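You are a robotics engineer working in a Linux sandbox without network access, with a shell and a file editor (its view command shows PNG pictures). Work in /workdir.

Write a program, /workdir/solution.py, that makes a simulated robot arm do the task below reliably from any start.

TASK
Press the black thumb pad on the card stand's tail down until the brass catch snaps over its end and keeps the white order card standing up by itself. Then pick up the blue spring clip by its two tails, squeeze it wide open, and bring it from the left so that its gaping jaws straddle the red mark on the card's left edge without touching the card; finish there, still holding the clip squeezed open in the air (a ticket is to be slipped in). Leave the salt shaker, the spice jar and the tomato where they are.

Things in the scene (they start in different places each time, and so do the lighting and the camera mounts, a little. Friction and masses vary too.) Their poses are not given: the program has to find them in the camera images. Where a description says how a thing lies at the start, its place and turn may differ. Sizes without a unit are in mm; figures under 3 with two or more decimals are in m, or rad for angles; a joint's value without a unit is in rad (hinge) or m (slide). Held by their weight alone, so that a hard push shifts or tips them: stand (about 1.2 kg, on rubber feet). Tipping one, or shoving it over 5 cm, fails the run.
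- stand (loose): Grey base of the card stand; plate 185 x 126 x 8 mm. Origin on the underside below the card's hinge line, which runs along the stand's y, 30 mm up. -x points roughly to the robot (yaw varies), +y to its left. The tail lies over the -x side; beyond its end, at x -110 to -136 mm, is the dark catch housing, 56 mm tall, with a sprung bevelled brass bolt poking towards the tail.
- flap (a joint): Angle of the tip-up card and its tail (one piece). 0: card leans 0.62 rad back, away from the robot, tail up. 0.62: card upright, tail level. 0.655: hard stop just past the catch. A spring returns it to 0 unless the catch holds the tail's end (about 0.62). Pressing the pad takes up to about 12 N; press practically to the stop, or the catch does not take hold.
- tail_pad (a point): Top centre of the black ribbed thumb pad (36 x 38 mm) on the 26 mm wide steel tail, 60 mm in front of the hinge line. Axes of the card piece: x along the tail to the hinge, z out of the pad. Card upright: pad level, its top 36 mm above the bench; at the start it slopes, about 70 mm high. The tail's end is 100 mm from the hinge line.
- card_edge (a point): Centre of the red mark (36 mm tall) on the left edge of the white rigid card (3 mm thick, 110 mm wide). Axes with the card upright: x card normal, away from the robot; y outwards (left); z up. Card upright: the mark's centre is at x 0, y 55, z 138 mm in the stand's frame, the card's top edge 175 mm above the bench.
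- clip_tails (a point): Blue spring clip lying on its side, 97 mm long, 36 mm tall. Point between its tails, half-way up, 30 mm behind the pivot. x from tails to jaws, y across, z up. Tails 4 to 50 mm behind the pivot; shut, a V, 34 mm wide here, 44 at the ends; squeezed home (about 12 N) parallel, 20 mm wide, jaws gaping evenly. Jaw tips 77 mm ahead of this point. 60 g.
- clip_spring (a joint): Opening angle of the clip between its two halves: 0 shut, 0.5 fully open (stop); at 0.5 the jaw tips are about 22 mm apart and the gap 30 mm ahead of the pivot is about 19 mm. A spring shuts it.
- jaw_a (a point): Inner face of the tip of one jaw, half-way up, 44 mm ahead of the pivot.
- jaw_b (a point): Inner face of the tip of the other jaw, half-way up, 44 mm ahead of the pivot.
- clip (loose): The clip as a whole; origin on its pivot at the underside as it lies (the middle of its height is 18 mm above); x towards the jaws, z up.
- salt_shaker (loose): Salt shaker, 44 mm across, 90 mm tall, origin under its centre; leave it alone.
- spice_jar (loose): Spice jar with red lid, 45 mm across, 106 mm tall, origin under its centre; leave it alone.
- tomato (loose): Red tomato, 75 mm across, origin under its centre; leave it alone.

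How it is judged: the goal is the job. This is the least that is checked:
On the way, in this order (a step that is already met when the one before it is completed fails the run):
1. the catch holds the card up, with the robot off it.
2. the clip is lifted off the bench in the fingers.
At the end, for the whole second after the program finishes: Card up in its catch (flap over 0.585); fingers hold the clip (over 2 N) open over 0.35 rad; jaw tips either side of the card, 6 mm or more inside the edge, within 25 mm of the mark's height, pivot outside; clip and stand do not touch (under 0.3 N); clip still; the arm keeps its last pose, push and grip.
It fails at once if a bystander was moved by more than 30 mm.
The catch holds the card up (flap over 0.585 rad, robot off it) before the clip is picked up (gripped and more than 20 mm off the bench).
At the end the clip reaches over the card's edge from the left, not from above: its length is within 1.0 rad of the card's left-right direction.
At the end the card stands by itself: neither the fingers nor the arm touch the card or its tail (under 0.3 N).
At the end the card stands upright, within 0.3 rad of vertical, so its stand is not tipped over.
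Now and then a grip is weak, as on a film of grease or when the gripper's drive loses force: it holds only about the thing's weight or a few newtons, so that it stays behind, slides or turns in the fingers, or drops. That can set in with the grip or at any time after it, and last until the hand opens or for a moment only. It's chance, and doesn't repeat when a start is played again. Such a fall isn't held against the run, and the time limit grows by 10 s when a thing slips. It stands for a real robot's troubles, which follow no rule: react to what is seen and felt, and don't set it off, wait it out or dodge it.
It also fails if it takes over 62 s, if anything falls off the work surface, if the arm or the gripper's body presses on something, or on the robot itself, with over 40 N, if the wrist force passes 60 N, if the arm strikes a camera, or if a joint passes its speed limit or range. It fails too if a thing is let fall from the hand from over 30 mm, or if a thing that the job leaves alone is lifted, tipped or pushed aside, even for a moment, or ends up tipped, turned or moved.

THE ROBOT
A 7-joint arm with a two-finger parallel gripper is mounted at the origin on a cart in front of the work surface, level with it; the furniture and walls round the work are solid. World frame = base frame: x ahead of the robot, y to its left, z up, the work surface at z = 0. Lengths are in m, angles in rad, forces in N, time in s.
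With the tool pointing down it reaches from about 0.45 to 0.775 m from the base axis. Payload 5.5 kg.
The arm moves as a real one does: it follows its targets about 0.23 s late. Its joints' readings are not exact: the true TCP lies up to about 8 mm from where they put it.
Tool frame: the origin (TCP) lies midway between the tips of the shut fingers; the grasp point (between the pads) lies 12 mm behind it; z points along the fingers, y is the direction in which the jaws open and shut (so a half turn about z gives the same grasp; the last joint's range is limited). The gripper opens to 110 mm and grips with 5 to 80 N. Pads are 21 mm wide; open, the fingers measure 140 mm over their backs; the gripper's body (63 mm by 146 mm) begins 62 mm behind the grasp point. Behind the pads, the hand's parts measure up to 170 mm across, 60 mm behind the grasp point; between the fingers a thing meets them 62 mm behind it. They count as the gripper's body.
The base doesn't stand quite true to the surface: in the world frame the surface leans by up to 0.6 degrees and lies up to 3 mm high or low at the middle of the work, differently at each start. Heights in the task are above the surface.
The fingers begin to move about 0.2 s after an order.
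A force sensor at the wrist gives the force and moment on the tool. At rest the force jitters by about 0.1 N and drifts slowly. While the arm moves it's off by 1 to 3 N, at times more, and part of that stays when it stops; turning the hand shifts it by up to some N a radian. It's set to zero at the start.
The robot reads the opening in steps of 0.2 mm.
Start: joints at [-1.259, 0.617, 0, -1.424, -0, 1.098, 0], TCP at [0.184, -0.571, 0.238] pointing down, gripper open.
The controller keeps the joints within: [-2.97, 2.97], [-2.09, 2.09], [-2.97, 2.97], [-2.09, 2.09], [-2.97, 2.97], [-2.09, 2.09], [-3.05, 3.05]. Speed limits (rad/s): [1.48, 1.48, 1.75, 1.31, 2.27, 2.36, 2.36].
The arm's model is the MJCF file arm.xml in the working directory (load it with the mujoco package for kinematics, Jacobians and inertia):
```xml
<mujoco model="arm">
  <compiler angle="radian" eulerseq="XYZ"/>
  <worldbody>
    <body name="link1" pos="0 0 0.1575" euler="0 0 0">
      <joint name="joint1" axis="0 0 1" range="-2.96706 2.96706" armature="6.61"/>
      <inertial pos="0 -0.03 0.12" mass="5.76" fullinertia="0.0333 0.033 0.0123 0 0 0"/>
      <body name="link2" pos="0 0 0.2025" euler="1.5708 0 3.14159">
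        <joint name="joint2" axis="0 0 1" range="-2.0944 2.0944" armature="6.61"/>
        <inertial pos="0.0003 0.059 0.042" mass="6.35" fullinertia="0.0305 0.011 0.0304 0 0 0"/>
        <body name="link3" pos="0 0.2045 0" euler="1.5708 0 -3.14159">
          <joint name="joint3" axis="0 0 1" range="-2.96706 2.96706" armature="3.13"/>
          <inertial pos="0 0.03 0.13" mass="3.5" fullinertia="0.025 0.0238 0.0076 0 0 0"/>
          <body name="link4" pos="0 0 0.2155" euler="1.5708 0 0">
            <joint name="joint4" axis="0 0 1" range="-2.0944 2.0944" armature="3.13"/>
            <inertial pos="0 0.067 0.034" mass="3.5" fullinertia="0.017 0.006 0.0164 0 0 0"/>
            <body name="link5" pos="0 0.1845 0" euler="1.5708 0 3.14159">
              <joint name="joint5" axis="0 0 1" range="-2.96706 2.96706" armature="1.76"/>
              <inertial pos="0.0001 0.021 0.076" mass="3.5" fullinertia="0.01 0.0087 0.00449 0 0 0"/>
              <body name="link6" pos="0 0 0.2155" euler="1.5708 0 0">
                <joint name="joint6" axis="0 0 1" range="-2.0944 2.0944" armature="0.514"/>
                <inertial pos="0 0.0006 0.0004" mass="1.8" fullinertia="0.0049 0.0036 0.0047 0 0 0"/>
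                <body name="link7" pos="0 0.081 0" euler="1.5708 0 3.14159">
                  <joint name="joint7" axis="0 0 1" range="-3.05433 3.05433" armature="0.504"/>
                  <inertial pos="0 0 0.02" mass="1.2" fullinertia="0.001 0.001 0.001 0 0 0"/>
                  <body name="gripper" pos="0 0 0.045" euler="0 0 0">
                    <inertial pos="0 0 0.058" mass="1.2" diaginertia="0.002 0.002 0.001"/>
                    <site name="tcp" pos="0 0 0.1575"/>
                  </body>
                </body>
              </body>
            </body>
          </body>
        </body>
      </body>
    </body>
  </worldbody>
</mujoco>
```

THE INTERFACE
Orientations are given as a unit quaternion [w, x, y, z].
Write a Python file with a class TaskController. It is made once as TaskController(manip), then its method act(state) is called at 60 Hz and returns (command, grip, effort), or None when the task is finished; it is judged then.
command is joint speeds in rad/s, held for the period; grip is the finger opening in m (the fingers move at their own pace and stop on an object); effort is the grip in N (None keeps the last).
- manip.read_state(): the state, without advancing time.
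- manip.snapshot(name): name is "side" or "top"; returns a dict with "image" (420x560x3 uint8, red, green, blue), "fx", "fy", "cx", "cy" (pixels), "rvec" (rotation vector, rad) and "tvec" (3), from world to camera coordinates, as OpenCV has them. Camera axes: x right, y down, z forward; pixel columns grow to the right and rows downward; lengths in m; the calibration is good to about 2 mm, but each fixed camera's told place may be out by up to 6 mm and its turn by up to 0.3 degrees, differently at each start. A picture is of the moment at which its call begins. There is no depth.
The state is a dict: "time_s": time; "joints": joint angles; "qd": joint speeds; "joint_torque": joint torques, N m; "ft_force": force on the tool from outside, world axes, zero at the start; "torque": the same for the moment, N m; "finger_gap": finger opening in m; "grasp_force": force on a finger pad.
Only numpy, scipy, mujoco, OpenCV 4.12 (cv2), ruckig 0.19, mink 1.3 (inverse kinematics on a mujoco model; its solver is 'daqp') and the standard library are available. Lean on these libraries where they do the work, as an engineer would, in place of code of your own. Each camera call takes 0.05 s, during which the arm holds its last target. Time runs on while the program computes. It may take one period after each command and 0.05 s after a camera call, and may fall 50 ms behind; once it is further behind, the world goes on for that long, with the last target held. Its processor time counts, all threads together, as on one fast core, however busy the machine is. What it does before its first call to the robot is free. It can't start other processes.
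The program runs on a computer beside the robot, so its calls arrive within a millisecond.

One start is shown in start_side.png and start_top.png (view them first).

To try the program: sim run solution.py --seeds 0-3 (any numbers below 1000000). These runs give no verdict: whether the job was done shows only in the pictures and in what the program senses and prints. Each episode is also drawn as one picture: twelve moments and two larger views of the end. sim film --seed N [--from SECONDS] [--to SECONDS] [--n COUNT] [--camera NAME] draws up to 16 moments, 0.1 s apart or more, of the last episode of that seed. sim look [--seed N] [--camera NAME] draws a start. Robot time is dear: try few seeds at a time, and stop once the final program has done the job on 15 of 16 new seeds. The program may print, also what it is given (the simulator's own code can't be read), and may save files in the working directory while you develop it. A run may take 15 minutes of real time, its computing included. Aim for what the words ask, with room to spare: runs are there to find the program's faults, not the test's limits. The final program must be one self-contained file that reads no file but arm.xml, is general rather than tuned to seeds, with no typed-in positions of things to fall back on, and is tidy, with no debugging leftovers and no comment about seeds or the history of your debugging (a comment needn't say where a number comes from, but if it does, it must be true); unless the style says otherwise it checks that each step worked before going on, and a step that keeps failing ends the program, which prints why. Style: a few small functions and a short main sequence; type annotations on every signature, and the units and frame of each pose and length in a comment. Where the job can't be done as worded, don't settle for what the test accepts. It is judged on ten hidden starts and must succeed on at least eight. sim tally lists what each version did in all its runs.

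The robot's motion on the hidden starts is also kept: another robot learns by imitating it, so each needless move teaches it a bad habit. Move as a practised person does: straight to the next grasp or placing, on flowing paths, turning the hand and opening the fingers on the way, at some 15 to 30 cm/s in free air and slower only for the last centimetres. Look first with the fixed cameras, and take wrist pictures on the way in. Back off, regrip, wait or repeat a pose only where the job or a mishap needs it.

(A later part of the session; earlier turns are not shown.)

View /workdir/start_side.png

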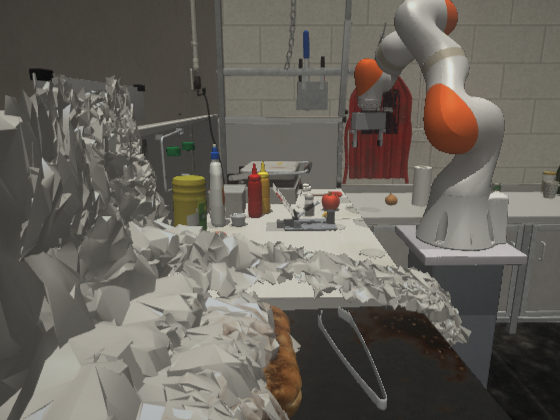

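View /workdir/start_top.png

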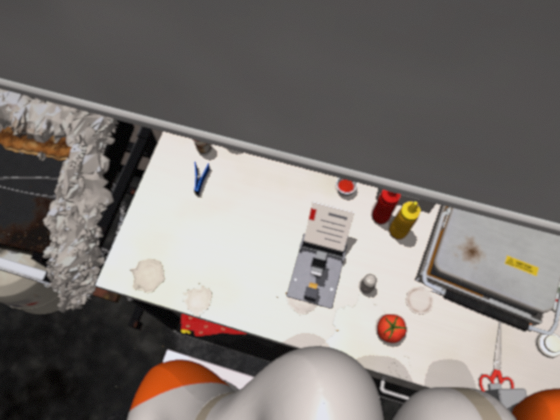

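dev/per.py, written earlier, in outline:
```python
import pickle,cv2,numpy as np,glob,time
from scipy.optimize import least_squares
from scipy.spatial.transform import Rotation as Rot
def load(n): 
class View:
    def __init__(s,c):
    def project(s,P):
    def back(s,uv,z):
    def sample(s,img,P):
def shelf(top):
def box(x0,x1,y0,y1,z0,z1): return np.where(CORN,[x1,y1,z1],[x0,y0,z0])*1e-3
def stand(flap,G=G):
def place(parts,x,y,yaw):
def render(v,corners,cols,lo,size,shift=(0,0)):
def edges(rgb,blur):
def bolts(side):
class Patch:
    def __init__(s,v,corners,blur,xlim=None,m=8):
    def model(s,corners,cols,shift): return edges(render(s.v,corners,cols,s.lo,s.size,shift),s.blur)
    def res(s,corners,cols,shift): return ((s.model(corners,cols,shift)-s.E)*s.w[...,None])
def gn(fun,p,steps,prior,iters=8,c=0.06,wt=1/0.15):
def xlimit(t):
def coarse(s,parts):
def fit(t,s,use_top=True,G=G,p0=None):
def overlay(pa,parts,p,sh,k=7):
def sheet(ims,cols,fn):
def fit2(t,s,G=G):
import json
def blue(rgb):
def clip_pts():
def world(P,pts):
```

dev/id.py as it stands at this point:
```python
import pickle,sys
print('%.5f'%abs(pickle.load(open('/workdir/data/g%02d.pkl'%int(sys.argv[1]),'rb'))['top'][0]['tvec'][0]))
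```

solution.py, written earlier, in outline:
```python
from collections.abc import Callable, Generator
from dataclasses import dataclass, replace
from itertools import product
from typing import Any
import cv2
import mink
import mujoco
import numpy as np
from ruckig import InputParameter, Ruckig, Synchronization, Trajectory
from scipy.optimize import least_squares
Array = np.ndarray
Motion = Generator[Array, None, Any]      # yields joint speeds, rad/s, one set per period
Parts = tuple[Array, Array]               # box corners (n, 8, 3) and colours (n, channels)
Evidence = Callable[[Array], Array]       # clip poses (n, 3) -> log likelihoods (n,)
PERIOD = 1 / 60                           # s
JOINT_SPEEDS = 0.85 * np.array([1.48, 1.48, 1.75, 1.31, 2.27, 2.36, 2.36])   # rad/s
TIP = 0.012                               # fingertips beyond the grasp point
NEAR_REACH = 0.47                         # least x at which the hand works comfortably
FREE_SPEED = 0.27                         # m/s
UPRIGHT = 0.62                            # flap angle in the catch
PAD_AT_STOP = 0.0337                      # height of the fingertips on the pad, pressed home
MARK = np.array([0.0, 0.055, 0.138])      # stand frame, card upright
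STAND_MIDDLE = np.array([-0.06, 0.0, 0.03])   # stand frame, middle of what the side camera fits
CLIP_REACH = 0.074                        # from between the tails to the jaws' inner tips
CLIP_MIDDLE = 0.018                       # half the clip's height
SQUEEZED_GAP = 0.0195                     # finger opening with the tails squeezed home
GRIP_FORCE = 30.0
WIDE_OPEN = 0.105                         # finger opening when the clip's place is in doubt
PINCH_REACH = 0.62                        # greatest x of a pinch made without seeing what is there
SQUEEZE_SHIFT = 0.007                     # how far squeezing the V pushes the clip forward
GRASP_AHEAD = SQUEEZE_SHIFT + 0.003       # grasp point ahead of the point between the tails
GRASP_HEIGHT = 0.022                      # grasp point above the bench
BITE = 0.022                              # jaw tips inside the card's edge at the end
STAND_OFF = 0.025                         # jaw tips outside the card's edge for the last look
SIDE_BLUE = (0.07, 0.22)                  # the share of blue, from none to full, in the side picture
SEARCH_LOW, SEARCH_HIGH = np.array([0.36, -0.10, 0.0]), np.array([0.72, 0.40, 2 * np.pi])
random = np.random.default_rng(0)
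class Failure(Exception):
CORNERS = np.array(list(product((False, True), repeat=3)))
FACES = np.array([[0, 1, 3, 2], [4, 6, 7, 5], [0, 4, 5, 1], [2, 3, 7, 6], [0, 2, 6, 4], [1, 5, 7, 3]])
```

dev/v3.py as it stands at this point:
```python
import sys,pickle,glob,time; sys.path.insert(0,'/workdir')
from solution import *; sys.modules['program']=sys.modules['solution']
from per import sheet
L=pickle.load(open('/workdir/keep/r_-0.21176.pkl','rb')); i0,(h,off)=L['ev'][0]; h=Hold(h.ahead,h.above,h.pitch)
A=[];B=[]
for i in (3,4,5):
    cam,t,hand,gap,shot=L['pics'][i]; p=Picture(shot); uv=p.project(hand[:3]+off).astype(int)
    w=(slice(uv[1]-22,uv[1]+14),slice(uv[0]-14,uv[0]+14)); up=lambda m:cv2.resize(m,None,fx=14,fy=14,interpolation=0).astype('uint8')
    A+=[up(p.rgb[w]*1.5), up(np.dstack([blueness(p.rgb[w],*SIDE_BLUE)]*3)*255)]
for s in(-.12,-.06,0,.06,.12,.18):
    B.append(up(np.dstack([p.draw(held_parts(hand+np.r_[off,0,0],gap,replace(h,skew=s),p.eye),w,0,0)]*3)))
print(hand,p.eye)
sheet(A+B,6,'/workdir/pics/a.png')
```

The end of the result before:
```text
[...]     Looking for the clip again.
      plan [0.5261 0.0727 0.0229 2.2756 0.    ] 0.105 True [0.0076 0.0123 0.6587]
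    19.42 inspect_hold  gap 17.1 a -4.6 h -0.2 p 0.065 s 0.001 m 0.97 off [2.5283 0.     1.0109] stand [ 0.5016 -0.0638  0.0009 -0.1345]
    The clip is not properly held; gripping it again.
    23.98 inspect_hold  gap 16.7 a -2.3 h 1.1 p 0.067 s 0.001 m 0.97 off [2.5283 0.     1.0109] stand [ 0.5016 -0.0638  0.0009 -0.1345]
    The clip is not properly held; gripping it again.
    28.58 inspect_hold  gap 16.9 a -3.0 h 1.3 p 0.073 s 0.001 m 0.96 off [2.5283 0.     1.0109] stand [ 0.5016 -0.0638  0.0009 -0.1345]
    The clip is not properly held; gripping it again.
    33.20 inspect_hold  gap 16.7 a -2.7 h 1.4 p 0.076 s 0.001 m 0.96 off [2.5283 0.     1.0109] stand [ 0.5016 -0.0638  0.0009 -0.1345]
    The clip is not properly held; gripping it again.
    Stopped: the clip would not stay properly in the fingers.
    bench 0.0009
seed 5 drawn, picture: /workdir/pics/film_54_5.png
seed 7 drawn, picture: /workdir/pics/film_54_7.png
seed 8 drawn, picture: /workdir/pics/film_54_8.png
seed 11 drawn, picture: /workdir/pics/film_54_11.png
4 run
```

```bash
cd /workdir/dev; export OMP_NUM_THREADS=1 OPENBLAS_NUM_THREADS=1; mkdir -p ../keep2; cp ../runs/* ../keep2/; cat > v4.py <<'E'
import sys,pickle,glob; sys.path.insert(0,'/workdir')
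from solution import *; sys.modules['program']=sys.modules['solution']
from per import sheet
ims=[]
for k in sys.argv[1:]:
    L=pickle.load(open(glob.glob('/workdir/runs/*'+k+'*')[0],'rb'))
    for cam,t,hand,gap,shot in L['pics'][2:11]:
        p=Picture(shot); b=blueness(p.rgb,.15,.3)>.5; b[:170]=0; b[330:]=0; b[:,420:]=0; b[:,:130]=0
        if b.sum()<3: continue
        v,u=[int(np.median(x)) for x in np.nonzero(b)]
        im=cv2.resize(shot['image'][v-35:v+35,u-35:u+35],None,fx=6,fy=6,interpolation=0); cv2.putText(im,'%s %.1f'%(cam,t),(5,20),0,.7,(255,255,0),2); ims.append(im)
sheet(ims,5,'/workdir/pics/a.png')
E
python v4.py $(python id.py 5) $(python id.py 7)
```

View /workdir/pics/a.png

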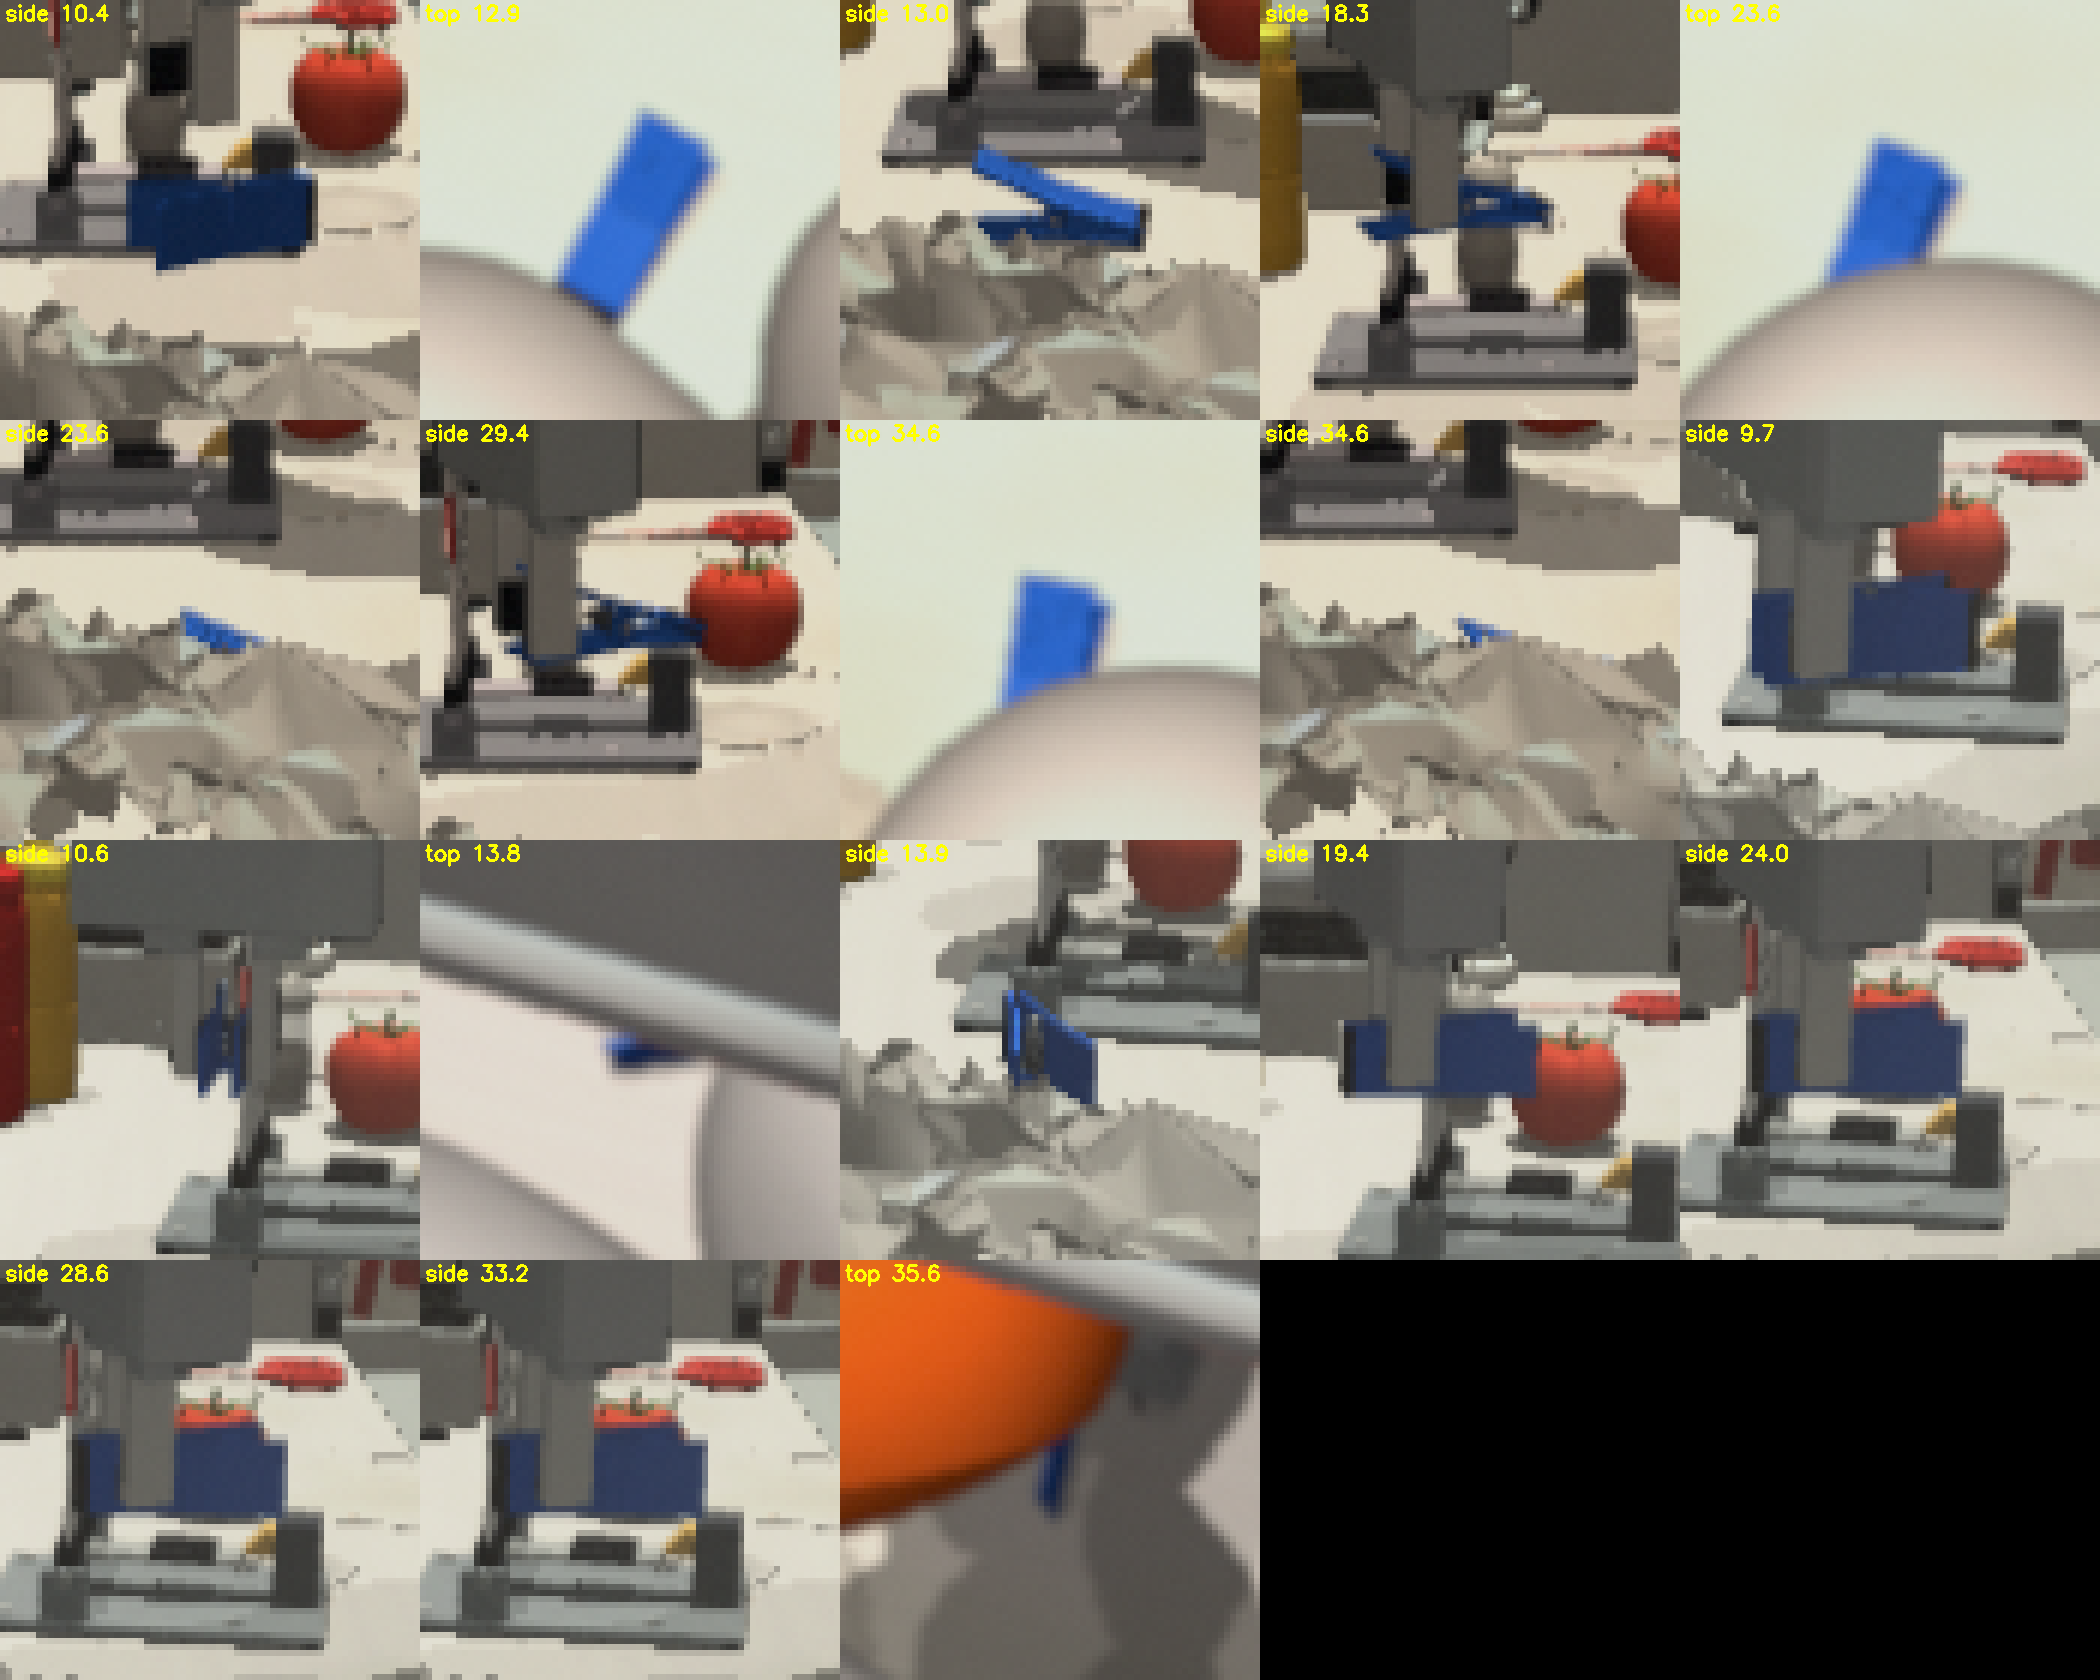

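```bash
cd /workdir/dev; export OMP_NUM_THREADS=1 OPENBLAS_NUM_THREADS=1; cat > v5.py <<'E'
import sys,pickle,glob,time; sys.path.insert(0,'/workdir')
from solution import *; sys.modules['program']=sys.modules['solution']
from per import sheet
L=pickle.load(open(glob.glob('/workdir/keep2/*'+sys.argv[1]+'*')[0],'rb')); ev=L['ev']
ims=[];up=lambda m:cv2.resize(np.clip(m,0,255),None,fx=12,fy=12,interpolation=0).astype('uint8')
for i,(h,off) in ev[-2:]:
    cam,t,hand,gap,shot=L['pics'][i]; p=Picture(shot); uv=p.project(hand[:3]+off).astype(int)
    w=(slice(uv[1]-22,uv[1]+14),slice(uv[0]-14,uv[0]+14))
    ims+=[up(p.rgb[w]*1.4), up(np.dstack([blueness(p.rgb[w],*SIDE_BLUE)]*3)*255)]
    for s in(-.1,-.05,0,.05):
        r,o=fit_hold(p,hand,gap,replace(h,skew=s),off,np.array([0.0003, 0.0003, 0.04, 0.001, 0.003, 0.002])); print(s,r.match,o*1e3)
        ims.append(up(np.dstack([p.draw(held_parts(hand+np.r_[o,0,0],gap,r,p.eye),w,0,0)]*3)))
sheet(ims,6,'/workdir/pics/a.png')
E
python v5.py $(python id.py 8)
```

View /workdir/pics/a.png

```text
-0.1 0.9192202 [-2.07534871  0.          7.15768902]
-0.05 0.9212915 [-1.5867112  0.         6.9229636]
0 0.8735388 [-1.33473134  0.          6.52347039]
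0.05 0.8045035 [-1.05004496  0.          6.40100281]
-0.1 0.91880304 [-2.53949672  0.          7.3771319 ]
-0.05 0.8993603 [-2.36953397  0.          7.13662273]
0 0.8525725 [-2.09785061  0.          6.81728962]
0.05 0.75604725 [-1.53312737  0.          6.52027394]
```

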